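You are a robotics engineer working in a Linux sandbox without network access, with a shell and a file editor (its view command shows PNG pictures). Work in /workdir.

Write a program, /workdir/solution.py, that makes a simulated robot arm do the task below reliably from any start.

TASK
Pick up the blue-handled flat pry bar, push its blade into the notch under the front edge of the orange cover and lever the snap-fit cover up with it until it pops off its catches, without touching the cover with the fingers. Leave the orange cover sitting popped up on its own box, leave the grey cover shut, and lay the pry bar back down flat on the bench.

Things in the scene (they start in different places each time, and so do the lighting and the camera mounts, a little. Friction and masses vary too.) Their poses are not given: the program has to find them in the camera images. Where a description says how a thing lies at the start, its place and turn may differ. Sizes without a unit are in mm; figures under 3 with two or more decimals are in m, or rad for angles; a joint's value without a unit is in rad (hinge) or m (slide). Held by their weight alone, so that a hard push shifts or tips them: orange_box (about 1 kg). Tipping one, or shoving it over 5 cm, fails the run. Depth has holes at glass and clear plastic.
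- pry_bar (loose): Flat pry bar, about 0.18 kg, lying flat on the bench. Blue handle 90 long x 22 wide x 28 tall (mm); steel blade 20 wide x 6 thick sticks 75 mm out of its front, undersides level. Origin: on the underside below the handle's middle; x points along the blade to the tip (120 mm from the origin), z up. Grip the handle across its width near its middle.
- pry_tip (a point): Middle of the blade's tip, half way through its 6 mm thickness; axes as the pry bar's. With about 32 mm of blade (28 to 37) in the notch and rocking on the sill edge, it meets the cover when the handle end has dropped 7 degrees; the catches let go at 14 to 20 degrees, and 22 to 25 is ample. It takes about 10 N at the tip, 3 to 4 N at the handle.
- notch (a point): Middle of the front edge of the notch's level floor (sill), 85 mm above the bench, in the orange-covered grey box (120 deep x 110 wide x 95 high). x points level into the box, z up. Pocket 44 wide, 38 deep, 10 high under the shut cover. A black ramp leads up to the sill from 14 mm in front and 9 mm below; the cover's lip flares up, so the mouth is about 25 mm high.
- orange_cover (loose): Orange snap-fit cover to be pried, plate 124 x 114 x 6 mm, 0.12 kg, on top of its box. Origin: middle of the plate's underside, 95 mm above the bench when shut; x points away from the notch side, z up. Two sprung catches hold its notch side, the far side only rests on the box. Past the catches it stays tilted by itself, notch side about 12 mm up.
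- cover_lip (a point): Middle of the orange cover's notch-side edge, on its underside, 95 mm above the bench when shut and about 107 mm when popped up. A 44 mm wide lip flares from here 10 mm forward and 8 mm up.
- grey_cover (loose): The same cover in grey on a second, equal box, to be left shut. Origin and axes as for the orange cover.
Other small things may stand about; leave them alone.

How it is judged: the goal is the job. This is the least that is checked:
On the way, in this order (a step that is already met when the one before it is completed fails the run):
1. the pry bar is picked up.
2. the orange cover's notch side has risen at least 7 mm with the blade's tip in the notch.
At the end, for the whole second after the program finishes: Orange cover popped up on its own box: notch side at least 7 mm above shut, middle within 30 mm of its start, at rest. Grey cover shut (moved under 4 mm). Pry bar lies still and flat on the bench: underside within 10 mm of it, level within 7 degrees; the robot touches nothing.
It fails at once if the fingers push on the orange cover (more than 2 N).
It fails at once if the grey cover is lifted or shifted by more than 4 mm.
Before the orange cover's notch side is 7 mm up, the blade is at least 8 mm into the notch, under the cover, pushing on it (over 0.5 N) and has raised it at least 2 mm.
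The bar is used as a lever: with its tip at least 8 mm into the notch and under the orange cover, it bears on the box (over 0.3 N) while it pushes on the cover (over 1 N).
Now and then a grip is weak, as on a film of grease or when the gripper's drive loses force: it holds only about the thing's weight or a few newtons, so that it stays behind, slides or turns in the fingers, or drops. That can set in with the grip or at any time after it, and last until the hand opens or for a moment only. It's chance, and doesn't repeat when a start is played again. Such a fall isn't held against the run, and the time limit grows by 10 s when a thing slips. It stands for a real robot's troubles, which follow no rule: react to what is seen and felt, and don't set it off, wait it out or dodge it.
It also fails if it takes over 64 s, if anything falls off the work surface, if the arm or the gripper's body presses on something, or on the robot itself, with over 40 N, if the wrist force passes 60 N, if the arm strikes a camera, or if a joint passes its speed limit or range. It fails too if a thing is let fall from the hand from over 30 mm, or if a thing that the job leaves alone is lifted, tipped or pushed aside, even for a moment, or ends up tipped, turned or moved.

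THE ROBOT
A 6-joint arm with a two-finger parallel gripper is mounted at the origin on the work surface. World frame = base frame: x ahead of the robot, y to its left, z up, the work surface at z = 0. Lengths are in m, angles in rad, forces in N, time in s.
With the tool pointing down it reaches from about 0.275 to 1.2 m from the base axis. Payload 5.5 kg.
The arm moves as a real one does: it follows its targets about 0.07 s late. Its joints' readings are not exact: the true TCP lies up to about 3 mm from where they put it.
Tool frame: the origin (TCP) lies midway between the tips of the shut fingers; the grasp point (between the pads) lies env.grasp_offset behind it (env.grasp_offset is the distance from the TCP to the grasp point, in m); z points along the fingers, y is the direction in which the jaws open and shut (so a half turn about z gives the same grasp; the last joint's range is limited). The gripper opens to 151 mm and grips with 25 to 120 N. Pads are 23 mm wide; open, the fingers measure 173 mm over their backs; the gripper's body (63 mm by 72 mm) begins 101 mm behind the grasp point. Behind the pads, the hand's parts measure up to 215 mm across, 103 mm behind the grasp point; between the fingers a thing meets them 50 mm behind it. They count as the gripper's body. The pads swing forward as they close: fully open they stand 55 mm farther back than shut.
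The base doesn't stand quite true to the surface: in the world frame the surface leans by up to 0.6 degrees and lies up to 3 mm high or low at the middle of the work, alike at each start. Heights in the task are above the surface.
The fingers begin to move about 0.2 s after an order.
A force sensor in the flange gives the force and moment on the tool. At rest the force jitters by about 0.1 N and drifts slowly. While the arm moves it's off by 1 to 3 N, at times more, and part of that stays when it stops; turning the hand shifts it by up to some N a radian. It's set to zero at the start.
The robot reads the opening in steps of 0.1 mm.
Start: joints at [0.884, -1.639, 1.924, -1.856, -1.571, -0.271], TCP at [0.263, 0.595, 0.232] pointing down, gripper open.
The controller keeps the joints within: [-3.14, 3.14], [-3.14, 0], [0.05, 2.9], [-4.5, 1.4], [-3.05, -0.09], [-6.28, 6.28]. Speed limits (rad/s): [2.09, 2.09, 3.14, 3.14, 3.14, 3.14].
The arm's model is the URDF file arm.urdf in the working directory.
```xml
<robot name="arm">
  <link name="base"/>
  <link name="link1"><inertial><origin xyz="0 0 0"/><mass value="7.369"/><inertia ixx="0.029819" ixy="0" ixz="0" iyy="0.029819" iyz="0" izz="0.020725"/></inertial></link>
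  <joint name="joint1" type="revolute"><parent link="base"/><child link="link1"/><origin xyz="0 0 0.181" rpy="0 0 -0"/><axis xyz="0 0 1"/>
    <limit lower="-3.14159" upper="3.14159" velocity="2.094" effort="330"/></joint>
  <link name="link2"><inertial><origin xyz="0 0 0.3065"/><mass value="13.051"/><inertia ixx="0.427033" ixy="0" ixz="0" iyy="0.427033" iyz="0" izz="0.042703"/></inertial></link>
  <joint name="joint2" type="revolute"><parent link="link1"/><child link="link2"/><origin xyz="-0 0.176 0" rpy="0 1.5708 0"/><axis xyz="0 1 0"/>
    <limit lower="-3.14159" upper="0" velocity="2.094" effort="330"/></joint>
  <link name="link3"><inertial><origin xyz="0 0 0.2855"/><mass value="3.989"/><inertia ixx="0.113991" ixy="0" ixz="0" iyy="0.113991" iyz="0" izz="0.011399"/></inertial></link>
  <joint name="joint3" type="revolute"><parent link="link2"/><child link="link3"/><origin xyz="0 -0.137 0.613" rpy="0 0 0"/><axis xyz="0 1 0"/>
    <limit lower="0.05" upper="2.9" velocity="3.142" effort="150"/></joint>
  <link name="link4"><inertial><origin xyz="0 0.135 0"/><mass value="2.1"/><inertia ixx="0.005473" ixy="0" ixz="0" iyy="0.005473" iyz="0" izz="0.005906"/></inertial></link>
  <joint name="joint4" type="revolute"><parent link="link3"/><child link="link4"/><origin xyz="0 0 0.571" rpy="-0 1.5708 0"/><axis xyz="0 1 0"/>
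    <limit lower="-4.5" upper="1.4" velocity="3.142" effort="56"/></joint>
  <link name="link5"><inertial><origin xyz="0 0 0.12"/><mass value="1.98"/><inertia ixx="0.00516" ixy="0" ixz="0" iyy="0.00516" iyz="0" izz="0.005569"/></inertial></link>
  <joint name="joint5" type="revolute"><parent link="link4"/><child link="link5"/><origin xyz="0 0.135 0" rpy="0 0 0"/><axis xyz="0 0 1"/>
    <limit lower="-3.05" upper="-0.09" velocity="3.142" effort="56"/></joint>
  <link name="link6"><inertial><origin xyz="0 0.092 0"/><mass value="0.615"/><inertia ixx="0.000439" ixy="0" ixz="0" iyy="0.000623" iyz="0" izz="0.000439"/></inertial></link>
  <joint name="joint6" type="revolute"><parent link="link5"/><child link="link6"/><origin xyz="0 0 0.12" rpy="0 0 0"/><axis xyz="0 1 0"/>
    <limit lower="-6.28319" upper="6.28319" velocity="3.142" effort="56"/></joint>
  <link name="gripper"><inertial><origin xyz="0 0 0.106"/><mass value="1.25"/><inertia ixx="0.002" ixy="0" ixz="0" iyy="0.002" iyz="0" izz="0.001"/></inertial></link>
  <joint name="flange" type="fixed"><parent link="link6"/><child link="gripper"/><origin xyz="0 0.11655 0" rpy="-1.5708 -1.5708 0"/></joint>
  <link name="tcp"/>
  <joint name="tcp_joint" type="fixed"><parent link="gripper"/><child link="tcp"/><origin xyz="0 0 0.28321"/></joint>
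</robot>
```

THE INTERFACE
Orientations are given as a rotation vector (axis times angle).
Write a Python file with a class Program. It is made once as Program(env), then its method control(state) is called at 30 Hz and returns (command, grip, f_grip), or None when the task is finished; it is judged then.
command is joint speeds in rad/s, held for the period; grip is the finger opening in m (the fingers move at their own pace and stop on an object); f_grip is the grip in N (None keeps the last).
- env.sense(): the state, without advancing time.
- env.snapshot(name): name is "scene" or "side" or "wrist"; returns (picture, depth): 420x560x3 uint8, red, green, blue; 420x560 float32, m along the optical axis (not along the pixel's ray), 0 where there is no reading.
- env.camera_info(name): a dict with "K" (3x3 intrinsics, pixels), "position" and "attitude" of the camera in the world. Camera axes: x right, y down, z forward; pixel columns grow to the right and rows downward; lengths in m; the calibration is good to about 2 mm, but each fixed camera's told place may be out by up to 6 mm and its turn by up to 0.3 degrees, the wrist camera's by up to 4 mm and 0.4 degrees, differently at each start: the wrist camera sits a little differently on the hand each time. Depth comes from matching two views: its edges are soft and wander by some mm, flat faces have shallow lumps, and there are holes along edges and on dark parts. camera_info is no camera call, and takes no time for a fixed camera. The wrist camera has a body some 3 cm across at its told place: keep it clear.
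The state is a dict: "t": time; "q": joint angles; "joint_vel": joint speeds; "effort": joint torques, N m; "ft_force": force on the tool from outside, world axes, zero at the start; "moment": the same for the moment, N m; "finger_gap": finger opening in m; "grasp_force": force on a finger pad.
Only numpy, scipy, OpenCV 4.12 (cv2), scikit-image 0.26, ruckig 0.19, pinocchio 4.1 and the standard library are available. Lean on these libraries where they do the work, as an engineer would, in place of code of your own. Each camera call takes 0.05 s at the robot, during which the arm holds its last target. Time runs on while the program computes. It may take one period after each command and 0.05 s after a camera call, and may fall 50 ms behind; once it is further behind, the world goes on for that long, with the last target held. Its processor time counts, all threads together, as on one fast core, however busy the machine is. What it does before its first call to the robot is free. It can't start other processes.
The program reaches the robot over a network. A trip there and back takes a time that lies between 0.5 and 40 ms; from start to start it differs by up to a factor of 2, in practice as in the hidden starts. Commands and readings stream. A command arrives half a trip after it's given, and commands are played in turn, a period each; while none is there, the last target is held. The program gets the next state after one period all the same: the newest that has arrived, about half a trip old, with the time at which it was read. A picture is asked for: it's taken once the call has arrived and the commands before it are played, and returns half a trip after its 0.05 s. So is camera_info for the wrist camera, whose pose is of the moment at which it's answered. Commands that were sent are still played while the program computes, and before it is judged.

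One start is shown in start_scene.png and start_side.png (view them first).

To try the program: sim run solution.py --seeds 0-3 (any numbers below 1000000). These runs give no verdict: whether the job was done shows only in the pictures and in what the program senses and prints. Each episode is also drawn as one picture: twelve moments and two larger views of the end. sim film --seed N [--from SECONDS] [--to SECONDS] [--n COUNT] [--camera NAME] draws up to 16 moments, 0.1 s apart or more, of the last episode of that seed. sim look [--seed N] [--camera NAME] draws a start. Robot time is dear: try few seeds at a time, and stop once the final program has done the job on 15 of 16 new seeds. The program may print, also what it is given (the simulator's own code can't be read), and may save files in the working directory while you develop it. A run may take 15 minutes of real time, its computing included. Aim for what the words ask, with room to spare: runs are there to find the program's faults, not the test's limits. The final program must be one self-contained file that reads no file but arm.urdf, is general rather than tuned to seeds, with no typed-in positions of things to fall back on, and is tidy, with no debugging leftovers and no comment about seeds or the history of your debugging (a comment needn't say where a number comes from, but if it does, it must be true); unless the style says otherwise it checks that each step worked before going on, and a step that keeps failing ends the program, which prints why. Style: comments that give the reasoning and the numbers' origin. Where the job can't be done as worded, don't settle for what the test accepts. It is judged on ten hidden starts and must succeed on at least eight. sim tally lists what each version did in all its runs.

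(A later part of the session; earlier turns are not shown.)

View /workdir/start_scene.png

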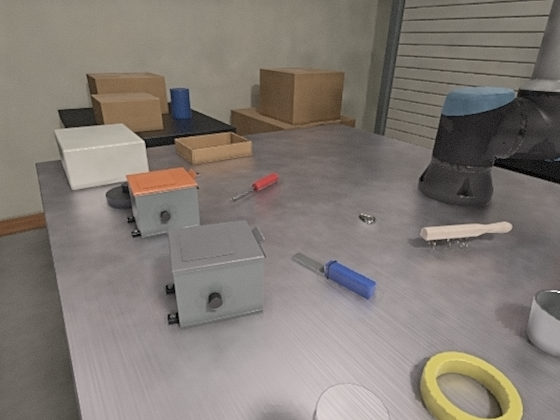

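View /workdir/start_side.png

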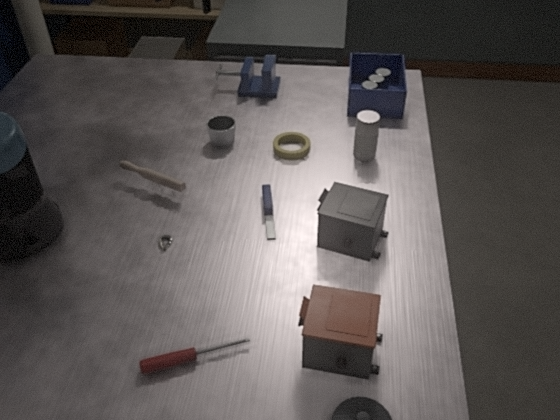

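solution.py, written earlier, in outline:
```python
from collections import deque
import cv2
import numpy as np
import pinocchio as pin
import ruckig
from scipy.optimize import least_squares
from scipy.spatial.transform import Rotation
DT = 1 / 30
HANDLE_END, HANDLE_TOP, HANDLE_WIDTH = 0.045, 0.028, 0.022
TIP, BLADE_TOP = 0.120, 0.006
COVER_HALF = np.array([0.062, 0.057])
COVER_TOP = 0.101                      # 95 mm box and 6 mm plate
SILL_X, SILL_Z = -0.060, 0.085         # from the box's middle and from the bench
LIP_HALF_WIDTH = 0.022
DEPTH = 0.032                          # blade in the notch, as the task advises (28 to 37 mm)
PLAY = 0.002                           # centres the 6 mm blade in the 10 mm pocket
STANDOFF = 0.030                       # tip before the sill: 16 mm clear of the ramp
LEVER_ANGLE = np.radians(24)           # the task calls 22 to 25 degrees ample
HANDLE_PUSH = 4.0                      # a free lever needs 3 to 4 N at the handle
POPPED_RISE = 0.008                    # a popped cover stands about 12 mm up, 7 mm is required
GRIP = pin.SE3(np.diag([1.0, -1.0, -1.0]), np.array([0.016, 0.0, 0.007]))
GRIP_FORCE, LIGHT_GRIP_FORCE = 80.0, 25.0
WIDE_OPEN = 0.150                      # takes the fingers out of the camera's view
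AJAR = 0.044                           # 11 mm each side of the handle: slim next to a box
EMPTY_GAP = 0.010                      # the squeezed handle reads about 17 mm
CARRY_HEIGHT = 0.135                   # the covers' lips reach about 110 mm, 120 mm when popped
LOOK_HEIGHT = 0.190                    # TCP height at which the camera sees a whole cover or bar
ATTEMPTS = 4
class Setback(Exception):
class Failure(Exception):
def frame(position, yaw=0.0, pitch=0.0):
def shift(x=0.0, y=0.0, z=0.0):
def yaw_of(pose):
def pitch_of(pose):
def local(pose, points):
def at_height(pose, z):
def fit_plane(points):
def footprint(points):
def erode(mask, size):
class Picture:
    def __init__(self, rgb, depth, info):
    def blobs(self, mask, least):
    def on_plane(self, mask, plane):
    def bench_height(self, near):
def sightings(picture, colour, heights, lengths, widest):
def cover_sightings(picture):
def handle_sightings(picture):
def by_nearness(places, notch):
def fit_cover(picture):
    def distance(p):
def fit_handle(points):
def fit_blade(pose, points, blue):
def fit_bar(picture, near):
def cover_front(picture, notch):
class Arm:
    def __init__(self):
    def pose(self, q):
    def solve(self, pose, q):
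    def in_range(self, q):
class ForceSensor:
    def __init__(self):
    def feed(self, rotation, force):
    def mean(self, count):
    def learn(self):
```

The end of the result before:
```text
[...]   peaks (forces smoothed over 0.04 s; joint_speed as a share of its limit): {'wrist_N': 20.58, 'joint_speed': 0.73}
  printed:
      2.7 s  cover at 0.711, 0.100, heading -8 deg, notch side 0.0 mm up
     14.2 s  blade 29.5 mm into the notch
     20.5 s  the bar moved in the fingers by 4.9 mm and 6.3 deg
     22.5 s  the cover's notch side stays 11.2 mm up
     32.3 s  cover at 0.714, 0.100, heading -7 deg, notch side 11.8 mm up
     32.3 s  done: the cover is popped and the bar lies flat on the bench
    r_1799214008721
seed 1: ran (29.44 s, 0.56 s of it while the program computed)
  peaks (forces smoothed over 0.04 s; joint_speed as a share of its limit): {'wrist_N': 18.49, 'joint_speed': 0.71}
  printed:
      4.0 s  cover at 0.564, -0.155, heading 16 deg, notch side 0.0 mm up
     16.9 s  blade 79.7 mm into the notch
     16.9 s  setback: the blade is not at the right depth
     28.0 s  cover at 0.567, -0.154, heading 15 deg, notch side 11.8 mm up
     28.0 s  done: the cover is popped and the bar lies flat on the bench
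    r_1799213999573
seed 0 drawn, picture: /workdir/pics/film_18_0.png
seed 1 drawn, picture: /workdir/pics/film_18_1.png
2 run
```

```bash
cd /workdir; cat > dev/l.py <<'E'
import sys;sys.path.insert(0,'.')
from solution import *
import pickle
np.set_printoptions(precision=2,suppress=True,linewidth=220)
A=Arm()
sh,log=pickle.load(open('dev/%s.pkl'%sys.argv[1],'rb'));t0,t1,k=float(sys.argv[2]),float(sys.argv[3]),int(sys.argv[4])
for i,(st,q,f,n,N,H) in enumerate(log):
    if t0<=st['t']<=t1 and i%k==0:
        T=A.pose(st['q']);s=''
        if H is not None and N is not None:
            B=pin.SE3(N).actInv(T*pin.SE3(H)); s=(B.actInv(np.zeros(3))*1000,round(float(np.degrees(pitch_of(B))),1))
        print('%.2f'%st['t'],n,(T.translation*1000).round(1),f,s,'%.1f %.0f'%(st['finger_gap']*1000,st['grasp_force']))
r=[]
for cam,im,dp,ci,st in sh:
    if cam=='wrist':
        im=im[...,::-1].copy();cv2.putText(im,'%.1f'%st['t'],(5,25),0,.8,(0,255,255),2);r.append(im)
while len(r)%4:r.append(r[0]*0)
cv2.imwrite('dev/o.png',cv2.resize(np.vstack([np.hstack(r[i:i+4]) for i in range(0,len(r),4)]),None,fx=.8,fy=.8,interpolation=cv2.INTER_AREA))
E
python3 dev/l.py r_1799214008721 11 24 4;cp dev/o.png dev/o0.png; python3 dev/l.py r_1799213999573 14 21 4
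```

View /workdir/dev/o0.png

View /workdir/dev/o.png

```text
11.03 insert/move_bar/move [518.7 124.9 132.4] [ 0.19 -0.69  1.87] (array([149.72,  -0.06, -39.34]), -0.0) 19.2 51
11.17 insert/move_bar/move [518.4 124.9 112.7] [-0.82 -0.49  0.39] (array([150.07,  -0.01, -19.62]), 0.0) 19.2 51
11.30 insert/move_bar/move [517.9 124.9  97.3] [-0.73 -0.55 -0.85] (array([150.57,   0.04,  -4.02]), 0.1) 19.2 51
11.43 insert/require_grip/inspect_grip/look/wait [518.  124.9  94.6] [-0.37 -0.19  0.3 ] (array([150.46,   0.03,  -1.41]), 0.1) 19.2 51
11.57 insert/require_grip/inspect_grip/look/wait [518.3 124.9  94.9] [-0.39 -0.21  0.58] (array([150.2 ,   0.01,  -1.73]), 0.0) 19.2 51
11.82 insert/move_bar/move [518.3 124.9  94.9] [-0.08 -0.21  0.33] (array([149.76,  -0.13,  -1.76]), 0.0) 19.2 51
11.96 insert/move_bar/move [517.9 125.1  94.9] [0.06 0.08 0.01] (array([150.17,  -0.  ,  -1.77]), 0.0) 19.2 51
12.09 insert/move_bar/move [518.8 125.   94.9] [ 0.01  0.29 -0.1 ] (array([149.31,   0.01,  -1.76]), 0.0) 19.2 51
12.22 insert/move_bar/move [522.6 124.5  94.9] [-0.34  0.1  -0.18] (array([145.44,   0.01,  -1.79]), 0.0) 19.2 51
12.36 insert/move_bar/move [527.2 123.8  94.9] [-0.48  0.61 -0.04] (array([140.74,   0.01,  -1.79]), 0.0) 19.2 51
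12.49 insert/move_bar/move [531.9 123.2  94.9] [-0.4   0.46  0.06] (array([136.08,   0.01,  -1.78]), 0.0) 19.2 51
12.62 insert/move_bar/move [536.5 122.6  94.9] [-0.33  0.36 -0.13] (array([131.41,   0.01,  -1.79]), 0.0) 19.2 51
12.76 insert/move_bar/move [541.1 122.   94.9] [-0.34  0.21  0.2 ] (array([126.74,   0.01,  -1.79]), 0.0) 19.2 51
12.89 insert/move_bar/move [545.7 121.3  94.9] [-0.39 -0.24 -0.12] (array([122.08,   0.01,  -1.79]), 0.0) 19.2 51
13.03 insert/move_bar/move [550.4 120.7  94.9] [-0.14 -0.69  0.06] (array([117.41,   0.01,  -1.79]), 0.0) 19.2 51
13.16 insert/move_bar/move [555.  120.1  94.9] [-0.26 -0.02  0.29] (array([112.74,   0.01,  -1.79]), 0.0) 19.2 51
13.29 insert/move_bar/move [559.6 119.5  94.9] [-0.51 -0.32 -0.38] (array([108.07,   0.01,  -1.79]), 0.0) 19.2 51
13.43 insert/move_bar/move [564.2 118.8  94.9] [-0.52  0.23  0.15] (array([103.41,   0.01,  -1.79]), 0.0) 19.2 51
13.56 insert/move_bar/move [568.9 118.2  94.9] [-0.74  0.28 -0.01] (array([98.74,  0.01, -1.79]), 0.0) 19.2 51
13.69 insert/move_bar/move [573.5 117.6  94.9] [-0.2  -0.18 -0.07] (array([94.08,  0.01, -1.8 ]), 0.0) 19.2 51
13.82 insert/move_bar/move [577.8 117.   94.9] [-0.22 -0.22 -0.04] (array([89.76,  0.02, -1.81]), 0.0) 19.2 51
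13.96 insert/require_grip/inspect_grip/look/wait [579.3 116.8  94.9] [-0.56  0.13  0.45] (array([88.18,  0.02, -1.8 ]), 0.0) 19.2 51
14.09 insert/require_grip/inspect_grip/look/wait [579.3 116.8  94.9] [-0.74  0.34  0.11] (array([88.18,  0.01, -1.79]), 0.0) 19.2 51
14.35 lever/move [579.3 116.8  94.9] [-0.71  0.22  0.25] (array([90.51,  1.16, -1.74]), 0.0) 19.2 51
14.48 lever/move [579.3 116.8  94.9] [-0.81  0.3   0.23] (array([90.5 ,  1.16, -1.71]), 0.0) 19.2 51
14.62 lever/move [579.3 116.8  94.6] [-0.61  0.3   0.02] (array([90.5 ,  1.16, -1.44]), 0.0) 19.2 51
14.75 lever/move [579.3 116.8  94.2] [-0.65  0.08  0.07] (array([90.51,  1.16, -1.03]), 0.0) 19.2 51
14.88 lever/move [579.3 116.8  93.8] [-0.55 -0.   -0.02] (array([90.51,  1.16, -0.63]), 0.0) 19.2 51
15.02 lever/move [579.3 116.8  93.4] [-0.59  0.12 -0.03] (array([90.5 ,  1.16, -0.23]), 0.0) 19.2 51
15.15 lever/move [579.3 116.8  93. ] [-0.68  0.06  0.12] (array([90.51,  1.16,  0.17]), 0.0) 19.2 51
15.28 lever/move [579.3 116.8  92.6] [-0.39  0.03  0.45] (array([90.5 ,  1.16,  0.57]), 0.0) 19.2 51
15.42 lever/move [579.3 116.8  92.2] [-0.78 -0.3   0.49] (array([90.47,  1.16,  0.94]), 0.0) 19.2 51
15.55 lever/move [579.4 116.8  91.9] [-0.72 -0.49  0.52] (array([90.47,  1.16,  1.33]), 0.0) 19.1 51
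15.68 lever/move [579.4 116.8  91.5] [ 0.07 -0.29  0.51] (array([90.47,  1.16,  1.73]), 0.0) 19.1 51
15.82 lever/move [579.4 116.8  91.1] [-0.04 -0.05  0.6 ] (array([90.47,  1.16,  2.13]), 0.0) 19.0 51
15.95 lever/move [579.4 116.8  90.7] [-0.28  0.19  0.53] (array([90.47,  1.16,  2.53]), 0.0) 19.0 51
16.08 lever/move [579.4 116.8  90.3] [-0.3   0.04  0.5 ] (array([90.47,  1.16,  2.93]), 0.0) 18.8 51
16.22 lever/move [579.3 116.8  89.9] [-0.37  0.11  0.65] (array([90.47,  1.16,  3.33]), 0.0) 18.7 51
16.35 lever/move [579.4 116.8  89.5] [-0.85  0.26  1.83] (array([90.45,  1.15,  3.71]), 0.0) 16.0 87
16.48 lever/move [579.5 116.8  89.3] [-1.5   0.21  3.71] (array([90.31,  1.14,  3.87]), 0.0) 16.0 87
16.62 lever/move [579.6 116.8  89.3] [-1.34  0.32  3.99] (array([90.25,  1.14,  3.85]), -0.0) 16.0 87
16.75 lever/move [579.6 116.8  88.7] [-1.41  0.76  3.67] (array([90.15,  1.12,  3.81]), -0.5) 16.0 87
16.88 lever/move [579.5 116.8  87.5] [-0.56  0.16  4.08] (array([90.19,  1.13,  3.84]), -1.4) 16.0 87
17.02 lever/move [579.5 116.8  86.3] [-0.71 -0.06  4.41] (array([90.2 ,  1.13,  3.83]), -2.3) 16.0 88
17.15 lever/move [579.5 116.8  85.1] [-1.38  0.29  5.31] (array([90.2 ,  1.13,  3.81]), -3.2) 16.0 88
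17.28 lever/move [579.5 116.8  84. ] [-1.88  0.18  5.09] (array([90.23,  1.13,  3.78]), -4.2) 16.0 88
17.42 lever/move [579.5 116.8  82.8] [-1.84 -0.29  4.79] (array([90.25,  1.12,  3.75]), -5.1) 16.0 88
17.55 lever/move [579.5 116.8  81.6] [-2.19 -0.12  4.41] (array([90.26,  1.12,  3.73]), -6.0) 16.0 88
17.68 lever/move [579.5 116.8  80.4] [-2.81  0.13  4.45] (array([90.27,  1.12,  3.73]), -6.9) 16.0 88
17.82 lever/move [579.6 116.8  79.2] [-2.88  0.46  5.24] (array([90.29,  1.12,  3.73]), -7.8) 16.0 88
17.95 lever/move [579.7 116.8  78. ] [-2.57  0.81  5.28] (array([90.31,  1.12,  3.7 ]), -8.7) 16.0 88
18.08 lever/move [579.8 116.8  76.9] [-2.34  0.49  5.44] (array([90.32,  1.12,  3.68]), -9.6) 16.0 88
18.22 lever/move [579.9 116.7  75.7] [-3.01 -0.06  4.73] (array([90.33,  1.13,  3.65]), -10.6) 16.0 88
18.35 lever/move [580.  116.7  74.5] [-2.87 -0.23  4.89] (array([90.35,  1.13,  3.63]), -11.5) 16.0 88
18.48 lever/move [580.2 116.7  73.4] [-3.13 -0.13  5.03] (array([90.36,  1.13,  3.61]), -12.4) 16.0 88
18.62 lever/move [580.4 116.7  72.3] [-2.24  0.26  4.36] (array([90.3 ,  1.13,  3.56]), -13.3) 16.0 88
18.75 lever/move [580.6 116.6  71.1] [-2.72  0.2   4.08] (array([90.3 ,  1.13,  3.55]), -14.2) 16.0 88
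18.88 lever/move [580.9 116.6  69.9] [-2.35  0.23  4.25] (array([90.31,  1.13,  3.56]), -15.1) 16.0 88
19.02 lever/move [581.1 116.6  68.7] [-2.42 -0.28  4.07] (array([90.3 ,  1.13,  3.54]), -16.1) 16.0 88
19.15 lever/move [581.4 116.5  67.6] [-2.83  0.21  4.81] (array([90.3 ,  1.13,  3.55]), -17.0) 16.0 88
19.28 lever/move [581.6 116.5  66.4] [-3.71  0.63  4.69] (array([90.32,  1.13,  3.54]), -17.9) 16.0 88
19.42 lever/move [581.9 116.5  65.3] [-3.46  0.29  4.4 ] (array([90.31,  1.13,  3.49]), -18.8) 16.0 88
19.55 lever/move [582.3 116.4  64.2] [-2.82  0.46  4.66] (array([90.3 ,  1.13,  3.46]), -19.7) 16.0 88
19.68 lever/move [582.6 116.4  63. ] [-2.98  0.88  4.98] (array([90.29,  1.13,  3.44]), -20.6) 16.0 88
19.82 lever/move [583.  116.3  61.9] [-2.95  0.26  4.91] (array([90.27,  1.13,  3.41]), -21.6) 16.0 88
19.95 lever/move [583.3 116.3  60.8] [-3.07  0.08  4.81] (array([90.25,  1.14,  3.38]), -22.5) 16.0 88
20.08 lever/move [583.7 116.2  59.7] [-3.14  0.67  4.4 ] (array([90.25,  1.14,  3.36]), -23.4) 16.0 88
20.22 lever/move [583.9 116.2  59. ] [-2.6   0.48  4.81] (array([90.3 ,  1.14,  3.36]), -23.9) 16.0 88
20.35 put_away/inspect_grip/look/wait [584.  116.2  59. ] [-2.99  0.46  4.64] (array([90.27,  1.14,  3.33]), -24.0) 16.0 88
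20.48 put_away/inspect_grip/look/wait [584.  116.2  59. ] [-3.13  0.47  4.5 ] (array([90.26,  1.14,  3.33]), -24.0) 16.0 88
20.74 put_away/withdraw/move_bar/move [583.9 116.2  59. ] [-3.    0.52  4.25] (array([88.13,  0.41, -0.09]), -30.2) 16.0 88
20.88 put_away/withdraw/move_bar/move [583.2 116.3  60.2] [-1.99 -0.15  3.98] (array([88.39,  0.4 , -0.05]), -29.1) 16.0 88
21.01 put_away/withdraw/move_bar/move [582.2 116.4  63.9] [-2.45  0.07  2.34] (array([88.22,  0.36, -0.24]), -26.3) 16.0 87
21.14 put_away/withdraw/move_bar/move [581.3 116.5  68.1] [-0.66  0.18  1.35] (array([88.04,  0.33, -0.47]), -23.3) 16.0 87
21.27 put_away/withdraw/move_bar/move [580.5 116.6  72.2] [0.4  0.12 0.31] (array([87.93,  0.28, -0.67]), -20.2) 16.0 87
21.41 put_away/withdraw/move_bar/move [579.9 116.6  76.3] [0.09 0.5  0.21] (array([87.96,  0.24, -0.83]), -17.2) 16.0 87
21.54 put_away/withdraw/move_bar/move [579.5 116.7  80.5] [-0.29  0.32 -0.52] (array([87.95,  0.2 , -1.04]), -14.1) 16.0 87
21.68 put_away/withdraw/move_bar/move [579.3 116.7  84.7] [-0.01  0.46 -0.75] (array([87.96,  0.16, -1.24]), -11.1) 16.0 87
21.81 put_away/withdraw/move_bar/move [579.3 116.6  88.9] [ 0.37  0.51 -0.34] (array([88.  ,  0.11, -1.44]), -8.0) 16.0 87
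21.94 put_away/withdraw/move_bar/move [579.6 116.6  93. ] [0.08 0.18 0.42] (array([88.06,  0.07, -1.63]), -5.0) 16.0 87
22.07 put_away/withdraw/move_bar/move [580.  116.5  97.2] [-0.05 -0.04  0.09] (array([88.08,  0.04, -1.85]), -2.0) 16.0 87
22.21 put_away/withdraw/move_bar/move [580.8 116.3  99.8] [ 0.76 -0.22 -0.37] (array([87.76,  0.08, -2.15]), -0.2) 16.0 87
22.34 put_away/withdraw/inspect_grip/look/wait [580.5 116.4  99.8] [-0.02  0.27 -0.63] (array([88.04,  0.03, -1.96]), 0.0) 16.0 87
22.48 put_away/withdraw/inspect_grip/look/wait [580.4 116.4  99.8] [ 0.1   0.34 -0.49] (array([88.23,  0.01, -1.91]), 0.0) 16.0 87
22.74 put_away/withdraw/move_bar/move [580.3 116.4  99.8] [ 0.22  0.28 -0.34] (array([88.44,  0.59, -1.09]), 0.6) 16.0 87
22.88 put_away/withdraw/move_bar/move [577.2 116.9  99.8] [ 1.16  0.65 -0.23] (array([91.56,  0.58, -1.11]), 0.6) 16.0 87
23.01 put_away/withdraw/move_bar/move [568.6 118.   99.8] [-0.34 -0.07  0.03] (array([100.19,   0.57,  -1.1 ]), 0.5) 16.0 87
23.14 put_away/withdraw/move_bar/move [559.3 119.3  99.8] [ 0.09  0.09 -0.11] (array([109.55,   0.49,  -1.17]), 0.4) 16.0 87
23.27 put_away/withdraw/move_bar/move [550.1 120.6  99.8] [-0.15  0.03 -0.07] (array([118.86,   0.41,  -1.27]), 0.3) 16.0 87
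23.41 put_away/withdraw/move_bar/move [540.8 121.8  99.8] [ 0.27  0.05 -0.07] (array([128.18,   0.31,  -1.4 ]), 0.2) 16.0 87
23.54 put_away/withdraw/move_bar/move [531.6 123.1  99.8] [ 0.46  0.46 -0.11] (array([137.49,   0.2 ,  -1.55]), 0.1) 16.0 87
23.68 put_away/withdraw/move_bar/move [522.8 124.3  99.7] [-1.08 -0.24 -0.09] (array([146.33,   0.05,  -1.7 ]), 0.1) 16.0 87
23.81 put_away/lay_down/carry/travel/move [519.  124.8  99.7] [-0.29  0.08 -0.05] (array([150.14,  -0.03,  -1.78]), 0.0) 16.0 87
23.94 put_away/lay_down/carry/travel/move [518.8 124.8 100.3] [ 0.79 -0.06 -0.97] (array([150.35,   0.01,  -2.35]), 0.0) 16.0 87
14.12 insert/require_grip/inspect_grip/look/wait [ 379.7 -212.6   94. ] [-0.03 -0.23  0.37] (array([150.16,  -0.38,  -1.59]), 0.0) 17.4 82
14.25 insert/require_grip/inspect_grip/look/wait [ 379.8 -212.8   94.2] [-0.02 -0.16  0.6 ] (array([150.06,  -0.15,  -1.82]), 0.0) 17.4 82
14.51 insert/move_bar/move [ 379.9 -212.8   94.3] [-0.12  0.01  0.47] (array([150.6 ,  -0.16,  -1.81]), 0.1) 17.4 82
14.64 insert/move_bar/move [ 380.4 -212.7   94.2] [0.04 0.09 0.08] (array([150.07,  -0.14,  -1.86]), 0.0) 17.4 82
14.78 insert/move_bar/move [ 381.3 -212.4   94.1] [-0.3  -0.32 -0.14] (array([149.14,  -0.15,  -1.79]), 0.0) 17.4 82
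14.91 insert/move_bar/move [ 385.  -211.4   94.2] [-0.46 -0.17 -0.14] (array([145.29,  -0.11,  -1.86]), 0.0) 17.4 82
15.04 insert/move_bar/move [ 389.5 -210.1   94.2] [-0.32 -0.94 -0.34] (array([140.62,  -0.12,  -1.86]), 0.0) 17.4 82
15.18 insert/move_bar/move [ 394.  -208.8   94.2] [-0.39 -0.91 -0.27] (array([135.95,  -0.13,  -1.86]), 0.0) 17.4 82
15.31 insert/move_bar/move [ 398.4 -207.5   94.2] [-0.63 -0.04 -1.08] (array([131.28,  -0.13,  -1.86]), 0.0) 17.4 82
15.44 insert/move_bar/move [ 402.9 -206.2   94.2] [-0.   -0.57 -0.07] (array([126.61,  -0.13,  -1.86]), 0.0) 17.4 82
15.57 insert/move_bar/move [ 407.4 -204.9   94.2] [-0.58 -0.54 -0.73] (array([121.95,  -0.13,  -1.86]), 0.0) 17.4 82
15.71 insert/move_bar/move [ 411.9 -203.6   94.2] [-0.87 -0.38 -0.63] (array([117.28,  -0.13,  -1.86]), 0.0) 17.4 82
15.84 insert/move_bar/move [ 416.4 -202.3   94.2] [-0.5  -0.37 -0.85] (array([112.62,  -0.13,  -1.86]), 0.0) 17.4 82
15.97 insert/move_bar/move [ 420.9 -201.    94.2] [-0.45 -0.67 -0.35] (array([107.95,  -0.13,  -1.86]), 0.0) 17.4 82
16.11 insert/move_bar/move [ 425.3 -199.7   94.2] [-0.81 -1.19 -0.48] (array([103.29,  -0.13,  -1.86]), 0.0) 17.4 82
16.24 insert/move_bar/move [ 429.8 -198.4   94.2] [-0.69 -0.26 -0.35] (array([98.62, -0.13, -1.86]), 0.0) 17.4 82
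16.38 insert/move_bar/move [ 434.3 -197.2   94.2] [-0.42 -0.73 -0.19] (array([93.96, -0.13, -1.86]), 0.0) 17.4 82
16.51 insert/move_bar/move [ 438.4 -196.    94.2] [-0.46 -0.53 -0.73] (array([89.66, -0.11, -1.91]), 0.0) 17.4 82
16.64 insert/require_grip/inspect_grip/look/wait [ 439.9 -195.5   94.2] [-0.14 -0.19 -0.24] (array([88.09, -0.13, -1.87]), 0.0) 17.4 82
16.77 insert/require_grip/inspect_grip/look/wait [ 440.  -195.5   94.2] [-0.46 -0.24 -0.14] (array([88.06, -0.14, -1.86]), 0.0) 17.4 82
17.03 put_away/inspect_grip/look/wait [ 440.  -195.5   94.2] [-0.57 -0.38 -0.16] (array([40.32,  0.5 , -1.82]), -0.0) 17.4 82
17.17 put_away/inspect_grip/look/wait [ 440.  -195.5   94.2] [-0.79 -0.42 -0.15] (array([40.32,  0.5 , -1.82]), -0.0) 17.4 82
17.43 put_away/lay_down/carry/travel/move [ 440.  -195.5   94.2] [-0.56 -0.22 -0.29] (array([40.27,  0.44, -1.79]), -0.1) 17.4 82
17.56 put_away/lay_down/carry/travel/move [ 439.8 -195.3   95.8] [-0.1  -0.17 -1.99] (array([40.41,  0.21, -3.43]), -0.0) 17.4 82
17.69 put_away/lay_down/carry/travel/move [ 439.4 -195.1  109.8] [-0.24  0.37 -3.17] (array([ 40.66,  -0.18, -17.37]), -0.0) 17.3 83
17.82 put_away/lay_down/carry/travel/move [ 440.  -195.6  132.2] [ 0.27  0.   -0.26] (array([ 40.2 ,   0.51, -39.75]), -0.1) 17.3 83
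17.96 put_away/lay_down/carry/travel/move [ 440.3 -195.8  142.8] [-0.23 -0.3  -0.03] (array([ 39.97,   0.89, -50.4 ]), -0.1) 17.3 83
18.09 put_away/lay_down/carry/travel/move [ 440.1 -195.3  143.1] [-0.47 -0.81 -1.24] (array([ 40.04,   0.38, -50.67]), -0.1) 17.3 83
18.23 put_away/lay_down/carry/travel/move [ 441.7 -191.3  142.9] [-0.83 -1.61 -0.29] (array([ 37.29,  -2.  , -50.51]), -0.0) 17.3 83
18.36 put_away/lay_down/carry/travel/move [ 446.4 -180.8  142.9] [-0.74 -1.21 -0.64] (array([ 31.41,  -9.44, -50.49]), -0.0) 17.3 83
18.49 put_away/lay_down/carry/travel/move [ 453.6 -164.3  142.9] [-1.3  -0.7  -0.45] (array([ 27.52, -23.58, -50.5 ]), -0.1) 17.3 83
18.62 put_away/lay_down/carry/travel/move [ 461.5 -146.3  142.9] [-1.04 -0.54 -1.27] (array([ 31.33, -40.27, -50.53]), -0.1) 17.3 83
18.76 put_away/lay_down/carry/travel/move [ 469.3 -128.3  142.9] [-0.27 -1.27 -0.35] (array([ 43.68, -55.07, -50.56]), -0.1) 17.3 83
18.89 put_away/lay_down/carry/travel/move [ 477.2 -110.3  142.9] [-0.9  -0.6   0.03] (array([ 63.59, -64.92, -50.69]), -0.1) 17.3 83
19.02 put_away/lay_down/carry/travel/move [485.1 -92.3 142.9] [-0.88 -0.39 -1.16] (array([ 89.22, -67.17, -50.82]), -0.2) 17.3 83
19.16 put_away/lay_down/carry/travel/move [493.  -74.4 142.9] [-1.14 -2.01 -1.75] (array([117.85, -59.83, -50.96]), -0.2) 17.3 83
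19.29 put_away/lay_down/carry/travel/move [500.9 -56.4 142.9] [ 0.49 -1.12 -1.71] (array([146.21, -41.79, -51.1 ]), -0.2) 17.3 83
19.43 put_away/lay_down/carry/travel/move [508.7 -38.5 142.9] [ 0.67 -1.26 -0.58] (array([170.58, -13.27, -51.23]), -0.3) 17.3 83
19.56 put_away/lay_down/carry/travel/move [515.2 -23.9 143. ] [ 0.37 -0.34 -0.85] (array([185.35,  17.21, -51.37]), -0.3) 17.3 83
19.69 put_away/lay_down/carry/travel/move [518.8 -15.6 143. ] [-0.76 -0.18  0.02] (array([190.83,  36.76, -51.43]), -0.3) 17.3 83
19.82 put_away/lay_down/move_bar/move [519.7 -13.6 143. ] [ 0.14 -0.69 -0.66] (array([191.82,  42.01, -51.42]), -0.3) 17.3 83
19.96 put_away/lay_down/move_bar/move [520.  -13.7 141.3] [-0.26 -0.56  0.71] (array([191.85,  41.9 , -49.8 ]), -0.3) 17.3 83
20.09 put_away/lay_down/move_bar/move [520.3 -13.8 126.7] [-0.86  0.21  1.66] (array([192.  ,  41.52, -35.2 ]), -0.3) 17.3 83
20.23 put_away/lay_down/move_bar/move [520.1 -13.7  96.7] [-0.1   0.77  1.06] (array([192.09,  41.75,  -5.15]), -0.3) 17.3 83
20.36 put_away/lay_down/move_bar/move [519.6 -13.6  64.4] [-0.06 -0.09 -1.29] (array([192.11,  42.29,  27.11]), -0.3) 17.3 83
20.49 put_away/lay_down/move_bar/move [519.2 -13.4  44.8] [ 0.48 -0.36 -2.49] (array([192.1 ,  42.65,  46.73]), -0.3) 17.3 83
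20.62 put_away/lay_down/inspect_grip/look/wait [519.3 -13.5  41. ] [ 0.23 -0.79 -0.25] (array([192.16,  42.5 ,  50.6 ]), -0.3) 17.3 83
20.76 put_away/lay_down/inspect_grip/look/wait [519.7 -13.6  41.2] [ 0.   -0.81  0.54] (array([192.25,  42.19,  50.32]), -0.3) 17.3 83
```

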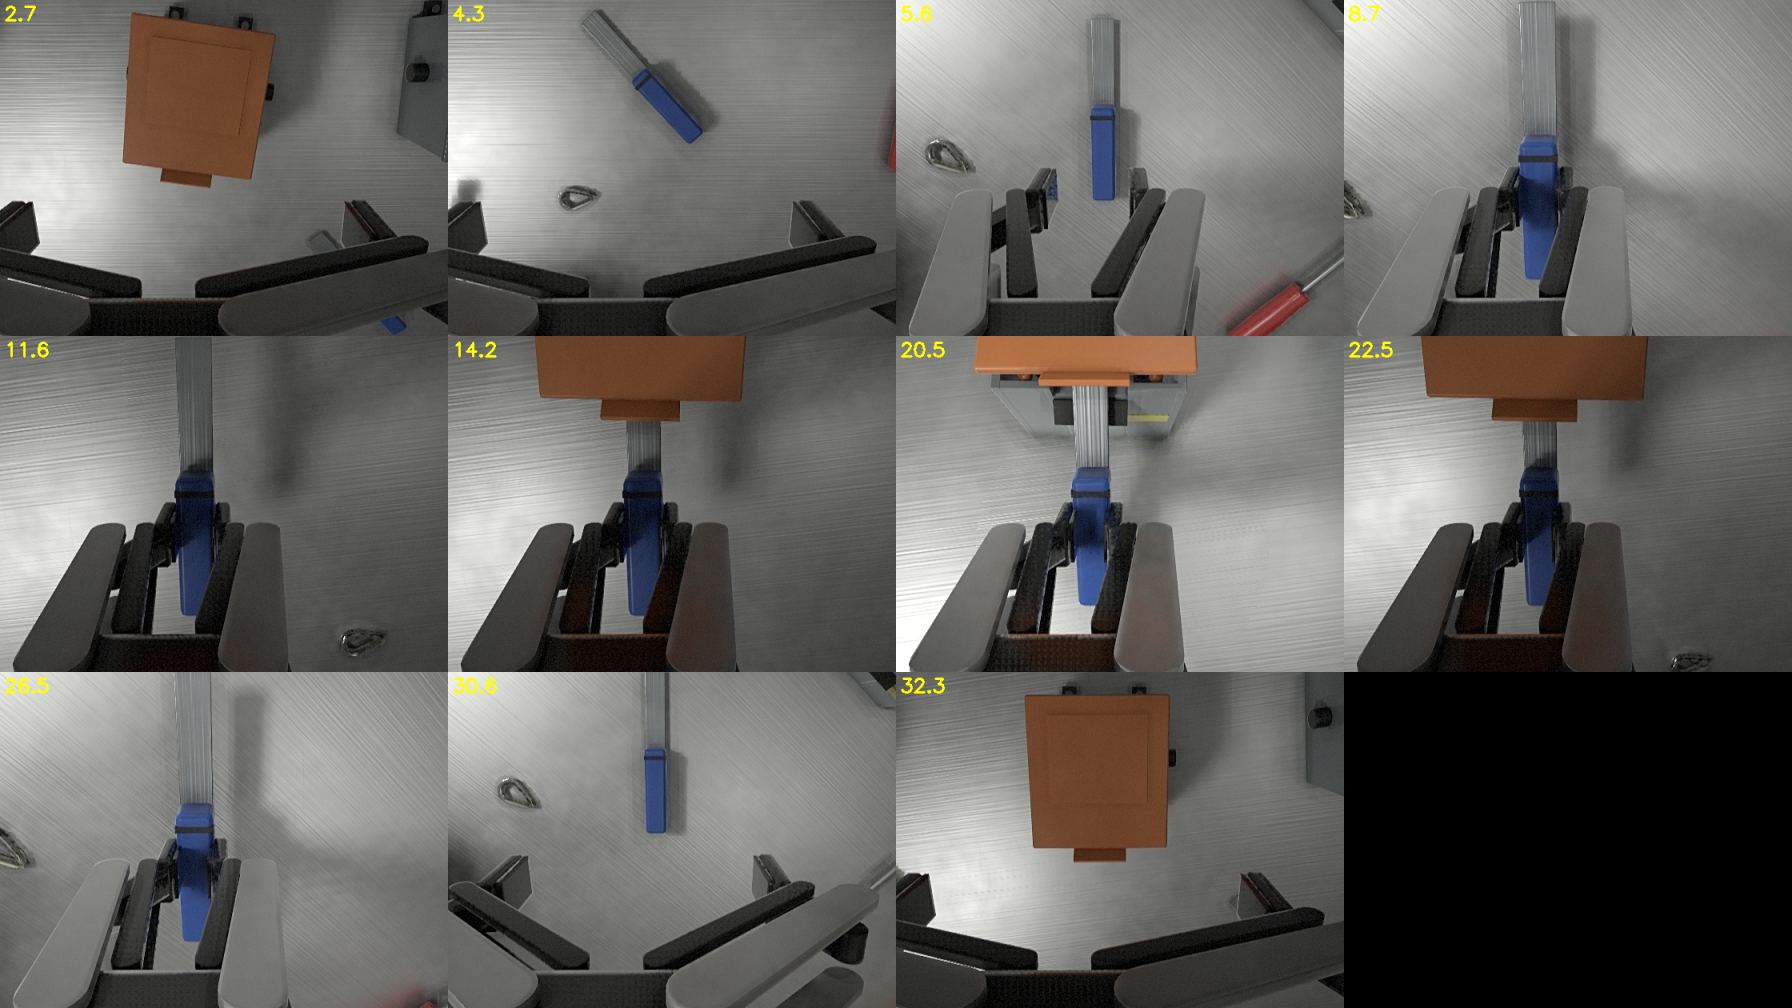

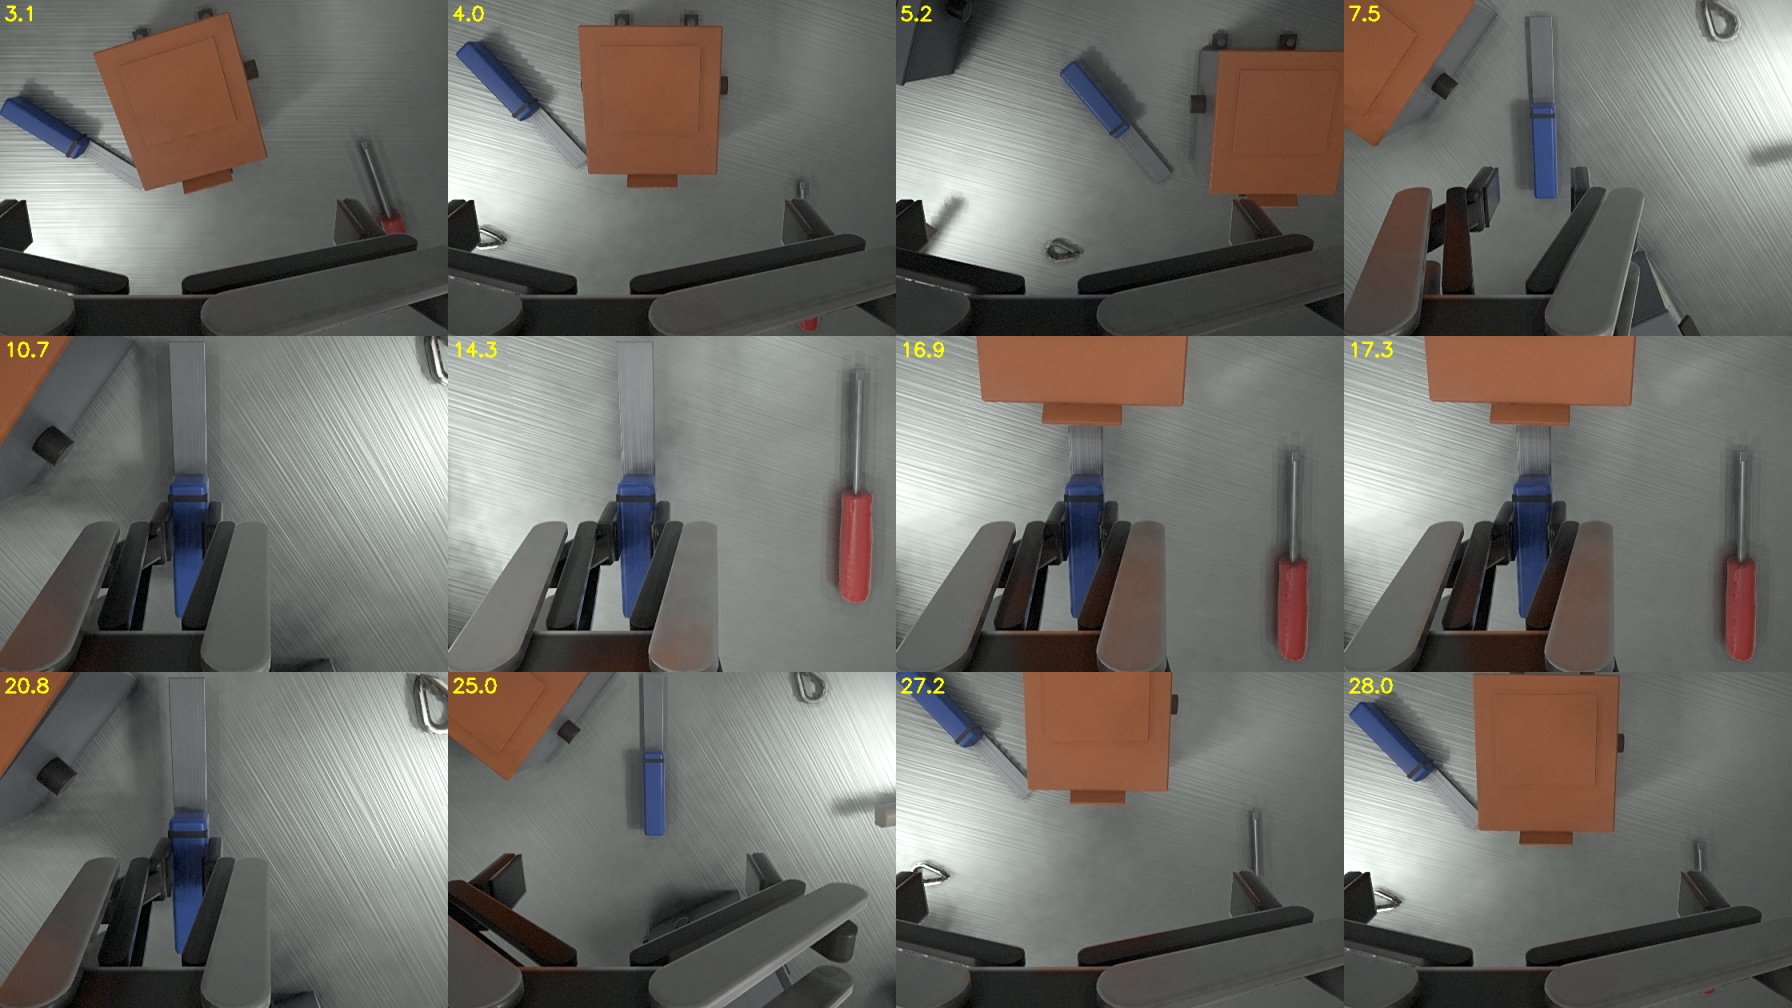

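```bash
cd /workdir; python3 dev/l.py r_1799214008721 6.9 10.6 2 | cut -c1-200; python3 dev/l.py r_1799214008721 26.5 30.5 3; python3 dev/l.py r_1799213999573 8.9 10.2 2
```

```text
6.95 pick_up/move [ 455.9 -103.9   15.8] [-0.41 -0.03  0.9 ]  44.0 0
7.02 pick_up/move [ 455.9 -103.9   11.9] [-0.08 -0.1   0.21]  44.0 0
7.08 pick_up/move [ 455.8 -103.8    8.5] [ 0.18 -0.31 -0.03]  44.0 0
7.15 pick_up/move [ 455.7 -103.8    6.5] [-0.1   0.3   0.08]  44.0 0
7.22 pick_up/wait [ 455.7 -103.8    5.9] [-0.07  0.34  0.18]  44.0 0
7.28 pick_up/wait [ 455.8 -103.8    5.9] [0.29 0.27 0.25]  44.0 0
7.35 pick_up/wait [ 455.8 -103.9    6. ] [0.34 0.26 0.45]  44.0 0
7.42 pick_up/wait [ 455.9 -103.9    6. ] [0.24 0.01 0.2 ]  41.4 0
7.48 pick_up/wait [ 455.9 -103.9    6. ] [0.41 0.1  0.24]  31.0 0
7.55 pick_up/wait [ 455.9 -103.9    6.1] [-4.94  2.92 20.48]  20.8 27
7.62 pick_up/wait [ 456.8 -104.5    6.8] [-1.04  0.7  15.54]  17.3 82
7.68 pick_up/wait [ 456.8 -104.5    6.8] [-1.01  0.69 13.93]  17.3 83
7.75 pick_up/wait [ 456.8 -104.5    6.8] [ 0.31  0.4  11.26]  17.3 83
7.82 pick_up/wait [ 456.8 -104.5    6.8] [ 0.6   0.42 10.53]  17.3 83
7.88 pick_up/move [ 456.5 -104.3    6.6] [0.74 0.21 7.49] (array([302.92,  25.26,  86.07]), 0.1) 18.8 57
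7.95 pick_up/move [ 456.4 -104.2    6.5] [1.44 0.06 4.22] (array([302.94,  25.13,  86.19]), 0.1) 19.2 52
8.02 pick_up/move [ 456.1 -104.1    6.6] [ 1.01 -0.32  0.09] (array([303.02,  24.85,  86.09]), 0.2) 19.2 51
8.08 pick_up/move [ 455.6 -103.7    7.9] [ 0.51  0.7  -3.21] (array([303.15,  24.34,  84.82]), 0.2) 19.2 50
8.15 pick_up/move [ 455.5 -103.6   11.5] [-0.11  0.05 -2.94] (array([303.19,  24.21,  81.21]), 0.2) 19.2 50
8.22 pick_up/move [ 455.6 -103.7   16.6] [-0.16  0.09 -2.3 ] (array([303.19,  24.28,  76.12]), 0.2) 19.2 50
8.28 pick_up/move [ 455.7 -103.7   22. ] [ 0.1  -0.39 -2.06] (array([303.17,  24.38,  70.74]), 0.2) 19.2 50
8.35 pick_up/move [ 455.8 -103.8   26.8] [-0.23 -0.59 -1.2 ] (array([303.15,  24.5 ,  65.93]), 0.2) 19.2 50
8.42 pick_up/move [ 455.9 -103.9   29.9] [-0.3  -0.15 -1.03] (array([303.12,  24.62,  62.83]), 0.2) 19.2 50
8.48 pick_up/require_grip/inspect_grip/look/wait [ 455.9 -103.9   30.9] [ 0.06 -0.09 -1.39] (array([303.12,  24.63,  61.76]), 0.2) 19.2 50
8.55 pick_up/require_grip/inspect_grip/look/wait [ 455.9 -103.9   31. ] [ 0.06 -0.07 -2.26] (array([303.14,  24.55,  61.7 ]), 0.2) 19.2 50
8.62 pick_up/require_grip/inspect_grip/look/wait [ 455.7 -103.8   30.9] [ 0.13 -0.12 -2.31] (array([303.17,  24.44,  61.81]), 0.2) 19.2 50
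8.68 pick_up/require_grip/inspect_grip/look/wait [ 455.7 -103.8   30.9] [ 0.16 -0.22 -2.37] (array([303.18,  24.42,  61.85]), 0.2) 19.2 50
8.90 insert/carry/travel/move [ 455.7 -103.8   30.8] [-0.05  0.02  0.05] (array([301.94,  27.92,  65.04]), 0.6) 19.2 50
8.97 insert/carry/travel/move [ 455.6 -103.7   31. ] [-0.17 -0.13 -0.2 ] (array([301.96,  27.86,  64.92]), 0.6) 19.2 50
9.03 insert/carry/travel/move [ 455.5 -103.6   32.5] [-0.05 -0.48 -0.83] (array([302.03,  27.7 ,  63.4 ]), 0.6) 19.2 50
9.10 insert/carry/travel/move [ 455.3 -103.5   37.6] [-0.52 -0.34 -2.  ] (array([302.14,  27.49,  58.37]), 0.6) 19.2 50
9.17 insert/carry/travel/move [ 455.2 -103.5   47.1] [ 0.27 -0.06 -1.89] (array([302.26,  27.41,  48.88]), 0.6) 19.2 50
9.23 insert/carry/travel/move [ 455.2 -103.5   61.1] [-0.03 -0.25 -2.32] (array([302.39,  27.42,  34.88]), 0.6) 19.2 50
9.30 insert/carry/travel/move [ 455.4 -103.6   78.8] [ 0.3  -0.13 -1.22] (array([302.51,  27.57,  17.17]), 0.6) 19.2 50
9.37 insert/carry/travel/move [ 455.7 -103.8   97.8] [ 0.37  0.08 -0.15] (array([302.6 ,  27.89,  -1.93]), 0.6) 19.2 50
9.43 insert/carry/travel/move [ 456.  -103.9  115.3] [-0.67  0.07  2.33] (array([302.66,  28.25, -19.44]), 0.5) 19.2 50
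9.50 insert/carry/travel/move [ 456.2 -104.1  128.9] [ 0.08 -0.27  1.97] (array([302.72,  28.5 , -33.03]), 0.5) 19.2 50
9.57 insert/carry/travel/move [ 456.2 -104.1  137.8] [ 0.23 -0.12  1.96] (array([302.79,  28.58, -42.01]), 0.5) 19.2 50
9.63 insert/carry/travel/move [ 456.2 -104.1  142.3] [ 0.41 -0.34  2.27] (array([302.84,  28.58, -46.52]), 0.5) 19.2 50
9.70 insert/carry/travel/move [ 456.1 -104.   143.4] [-0.22 -0.65  1.04] (array([302.9 ,  28.39, -47.58]), 0.5) 19.2 50
9.77 insert/carry/travel/move [ 455.9 -103.7  143.3] [-0.38 -0.71  0.19] (array([302.82,  28.24, -47.43]), 0.5) 19.2 50
9.83 insert/carry/travel/move [ 456.3 -102.1  143.1] [-0.31 -1.48  0.36] (array([301.27,  29.02, -47.27]), 0.6) 19.2 50
9.90 insert/carry/travel/move [457.6 -97.  143.1] [-1.12 -1.89  0.15] (array([296.35,  31.61, -47.3 ]), 0.5) 19.2 50
9.97 insert/carry/travel/move [460.2 -87.8 143.1] [-1.91 -1.87 -0.37] (array([287.34,  35.73, -47.45]), 0.5) 19.2 50
10.03 insert/carry/travel/move [463.9 -74.2 143. ] [-0.55 -0.75 -0.73] (array([274.25,  40.57, -47.65]), 0.5) 19.2 50
10.10 insert/carry/travel/move [468.9 -56.4 143.1] [ 0.06 -1.89  0.04] (array([257.4 ,  45.08, -48.  ]), 0.5) 19.2 50
10.17 insert/carry/travel/move [474.9 -34.4 143.1] [-0.32 -0.98 -1.  ] (array([237.53,  47.84, -48.39]), 0.4) 19.2 50
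10.23 insert/carry/travel/move [481.8  -9.6 143.1] [-1.4   0.08 -0.02] (array([216.72,  47.44, -48.78]), 0.3) 19.2 50
10.30 insert/carry/travel/move [488.8  16.2 143.1] [-0.57 -1.2   0.37] (array([197.47,  43.54, -49.12]), 0.3) 19.2 50
10.37 insert/carry/travel/move [495.7  41.7 143.1] [ 0.54 -0.96 -0.69] (array([181.01,  36.68, -49.4 ]), 0.2) 19.2 50
10.43 insert/carry/travel/move [502.2  65.6 143.1] [0.36 1.21 0.63] (array([168.43,  27.95, -49.62]), 0.1) 19.2 50
10.50 insert/carry/travel/move [507.7  85.9 143.1] [1.01 1.24 0.9 ] (array([160.06,  19.14, -49.74]), 0.1) 19.2 50
10.57 insert/carry/travel/move [512.  101.9 143.1] [0.74 0.53 0.73] (array([155.01,  11.45, -49.81]), 0.1) 19.2 50
26.51 put_away/lay_down/move [ 455.  -105.5   46.8] [-0.12 -0.06 -0.04] (array([305.01,  18.72,  51.94]), 0.2) 16.0 87
26.76 put_away/lay_down/move [ 455.  -105.5   46.8] [-0.08 -0.06  0.07] (array([305.01,  18.75,  51.97]), 0.2) 16.0 87
26.86 put_away/lay_down/move [ 455.1 -105.6   45.6] [-0.5  -0.21  0.65] (array([304.94,  19.02,  53.12]), 0.2) 16.0 87
26.96 put_away/lay_down/move [ 455.2 -105.5   41.7] [-0.1   0.38  0.62] (array([304.86,  19.54,  57.  ]), 0.2) 16.0 87
27.06 put_away/lay_down/move [ 455.1 -105.5   36.7] [0.6  0.16 0.25] (array([304.79,  20.1 ,  62.01]), 0.2) 16.0 87
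27.16 put_away/lay_down/move [ 455.1 -105.4   31.7] [0.45 0.09 0.2 ] (array([304.7 ,  20.73,  67.03]), 0.2) 16.0 87
27.26 put_away/lay_down/move [ 455.2 -105.4   26.7] [0.56 0.56 0.1 ] (array([304.6 ,  21.39,  72.02]), 0.2) 16.0 87
27.36 put_away/lay_down/move [ 455.2 -105.4   21.7] [0.55 0.5  0.01] (array([304.5 ,  22.05,  77.  ]), 0.2) 16.0 87
27.46 put_away/lay_down/move [ 455.2 -105.4   17.2] [0.29 0.39 0.33] (array([304.42,  22.59,  81.47]), 0.2) 16.0 87
27.56 put_away/lay_down/move [ 455.1 -105.3   14.9] [0.29 0.46 0.06] (array([304.42,  22.78,  83.77]), 0.2) 16.0 87
27.66 put_away/lay_down/move [ 455.2 -105.3   14.7] [0.22 0.54 0.67] (array([304.39,  22.89,  83.97]), 0.2) 16.0 87
27.76 put_away/lay_down/move [ 455.2 -105.4   14.7] [0.05 0.61 0.56] (array([304.36,  22.95,  84.01]), 0.2) 16.0 87
27.86 put_away/lay_down/move [ 455.3 -105.4   14.3] [-0.08  0.39  0.58] (array([304.35,  22.96,  84.38]), 0.2) 16.0 87
27.96 put_away/lay_down/move [ 455.2 -105.4   13.8] [-0.18  0.35  0.45] (array([304.35,  22.96,  84.88]), 0.2) 16.0 87
28.06 put_away/lay_down/move [ 455.2 -105.4   13.3] [0.15 0.41 0.62] (array([304.35,  22.95,  85.38]), 0.2) 16.0 87
28.16 put_away/lay_down/move [ 455.2 -105.4   12.8] [0.16 0.62 0.46] (array([304.35,  22.95,  85.88]), 0.2) 16.0 87
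28.26 put_away/lay_down/move [ 455.2 -105.4   12.3] [-0.19  0.55  0.29] (array([304.35,  22.95,  86.38]), 0.2) 16.0 87
28.36 put_away/lay_down/move [ 455.5 -105.6   12.1] [-1.64  1.65  9.8 ] (array([304.29,  23.22,  86.6 ]), 0.2) 16.0 88
28.46 put_away/wait [ 455.7 -105.7   12.1] [-2.02  1.9  11.54]  16.0 88
28.56 put_away/wait [ 455.7 -105.7   12.1] [-1.95  1.71 11.06]  16.0 88
28.66 put_away/wait [ 455.4 -105.5   11.8] [0.53 0.41 1.27]  23.7 0
28.76 put_away/wait [ 455.4 -105.5   11.7] [0.52 0.68 2.62]  39.6 0
28.86 put_away/wait [ 455.4 -105.5   11.7] [0.5  0.81 2.5 ]  44.0 0
28.96 put_away/move [ 455.4 -105.5   11.7] [ 0.04 -0.12 -0.17]  44.0 0
29.06 put_away/move [ 455.2 -105.3   13.4] [ 0.04  0.23 -1.23]  44.0 0
29.16 put_away/move [ 454.9 -105.2   22.6] [ 0.63 -0.83 -2.15]  44.0 0
29.26 put_away/move [ 454.9 -105.2   42. ] [-0.62 -1.18 -2.67]  44.0 0
29.36 put_away/move [ 455.  -105.2   71.4] [-0.11 -1.18 -1.68]  44.0 0
29.46 put_away/move [ 455.4 -105.4  107.8] [-0.63 -0.33 -0.29]  44.0 0
29.56 put_away/move [ 455.8 -105.7  142.7] [-0.7   0.79 -0.41]  44.0 0
29.66 put_away/move [ 455.9 -105.8  168.6] [-0.37  0.02  0.03]  44.0 0
29.76 put_away/move [ 455.9 -105.7  184.2] [-0.73  0.32  1.07]  44.0 0
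29.86 find_bar/look_down/travel/move [ 455.8 -105.7  190. ] [-0.13  0.21  0.71]  44.0 0
29.96 find_bar/look_down/travel/move [ 455.5 -105.7  190.3] [ 0.18  0.44 -0.82]  44.0 0
30.06 find_bar/look_down/travel/move [ 452.7 -107.9  189.9] [ 1.62  1.14 -0.62]  44.0 0
30.16 find_bar/look_down/travel/move [ 446.2 -113.9  190. ] [-0.36 -0.11  0.23]  57.0 0
30.26 find_bar/look_down/travel/move [ 441.4 -118.5  190. ] [-1.79 -1.25 -0.48]  73.0 0
30.36 find_bar/look_down/look/wait [ 440.6 -119.4  190. ] [-0.27 -0.69 -0.31]  89.0 0
30.46 find_bar/look_down/look/wait [ 440.7 -119.3  190. ] [ 0.31 -0.24 -0.19]  105.0 0
8.96 pick_up/move [524.5 -15.2  11.2] [-0.26  0.34 -0.54]  44.0 0
9.03 pick_up/move [524.4 -15.2   7.9] [ 0.38 -0.02 -1.02]  44.0 0
9.09 pick_up/move [524.3 -15.1   5.9] [ 0.66 -0.06 -1.03]  44.0 0
9.16 pick_up/wait [524.3 -15.1   5.3] [ 0.31 -0.16 -0.28]  44.0 0
9.22 pick_up/wait [524.4 -15.2   5.3] [ 0.61 -0.19  0.08]  44.0 0
9.29 pick_up/wait [524.5 -15.2   5.3] [0.34 0.11 0.17]  44.0 0
9.36 pick_up/wait [524.5 -15.2   5.4] [ 0.34 -0.09  0.01]  41.4 0
9.43 pick_up/wait [524.5 -15.2   5.4] [ 0.32  0.03 -0.13]  31.0 0
9.49 pick_up/wait [524.5 -15.2   5.4] [-5.64  1.73 17.07]  20.8 27
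9.56 pick_up/wait [525.4 -15.5   6.2] [-0.99  0.32 12.94]  17.4 82
9.62 pick_up/wait [525.4 -15.5   6.1] [-0.98  0.57 12.39]  17.4 83
9.69 pick_up/wait [525.4 -15.5   6.2] [-1.11  0.63 12.38]  17.4 83
9.76 pick_up/wait [525.4 -15.5   6.1] [-0.97  0.5  12.27]  17.4 83
9.82 pick_up/move [525.4 -15.5   6.1] [-1.01  0.61 12.3 ] (array([156.18,  71.62,  84.47]), -0.3) 17.4 83
9.89 pick_up/move [525.4 -15.5   6.2] [-0.68  0.59 11.86] (array([156.18,  71.63,  84.46]), -0.3) 17.4 82
9.96 pick_up/move [525.2 -15.4   6.3] [ 1.44 -0.12  2.31] (array([156.12,  71.86,  84.37]), -0.3) 17.4 81
10.03 pick_up/move [524.3 -15.1   7.4] [ 0.    0.21 -3.26] (array([155.94,  72.6 ,  83.32]), -0.3) 17.4 82
10.09 pick_up/move [524.1 -15.   11. ] [ 0.83  0.34 -2.88] (array([155.87,  72.8 ,  79.78]), -0.3) 17.4 82
10.16 pick_up/move [524.2 -15.1  16. ] [ 0.52 -0.11 -1.92] (array([155.87,  72.72,  74.7 ]), -0.3) 17.4 82
```

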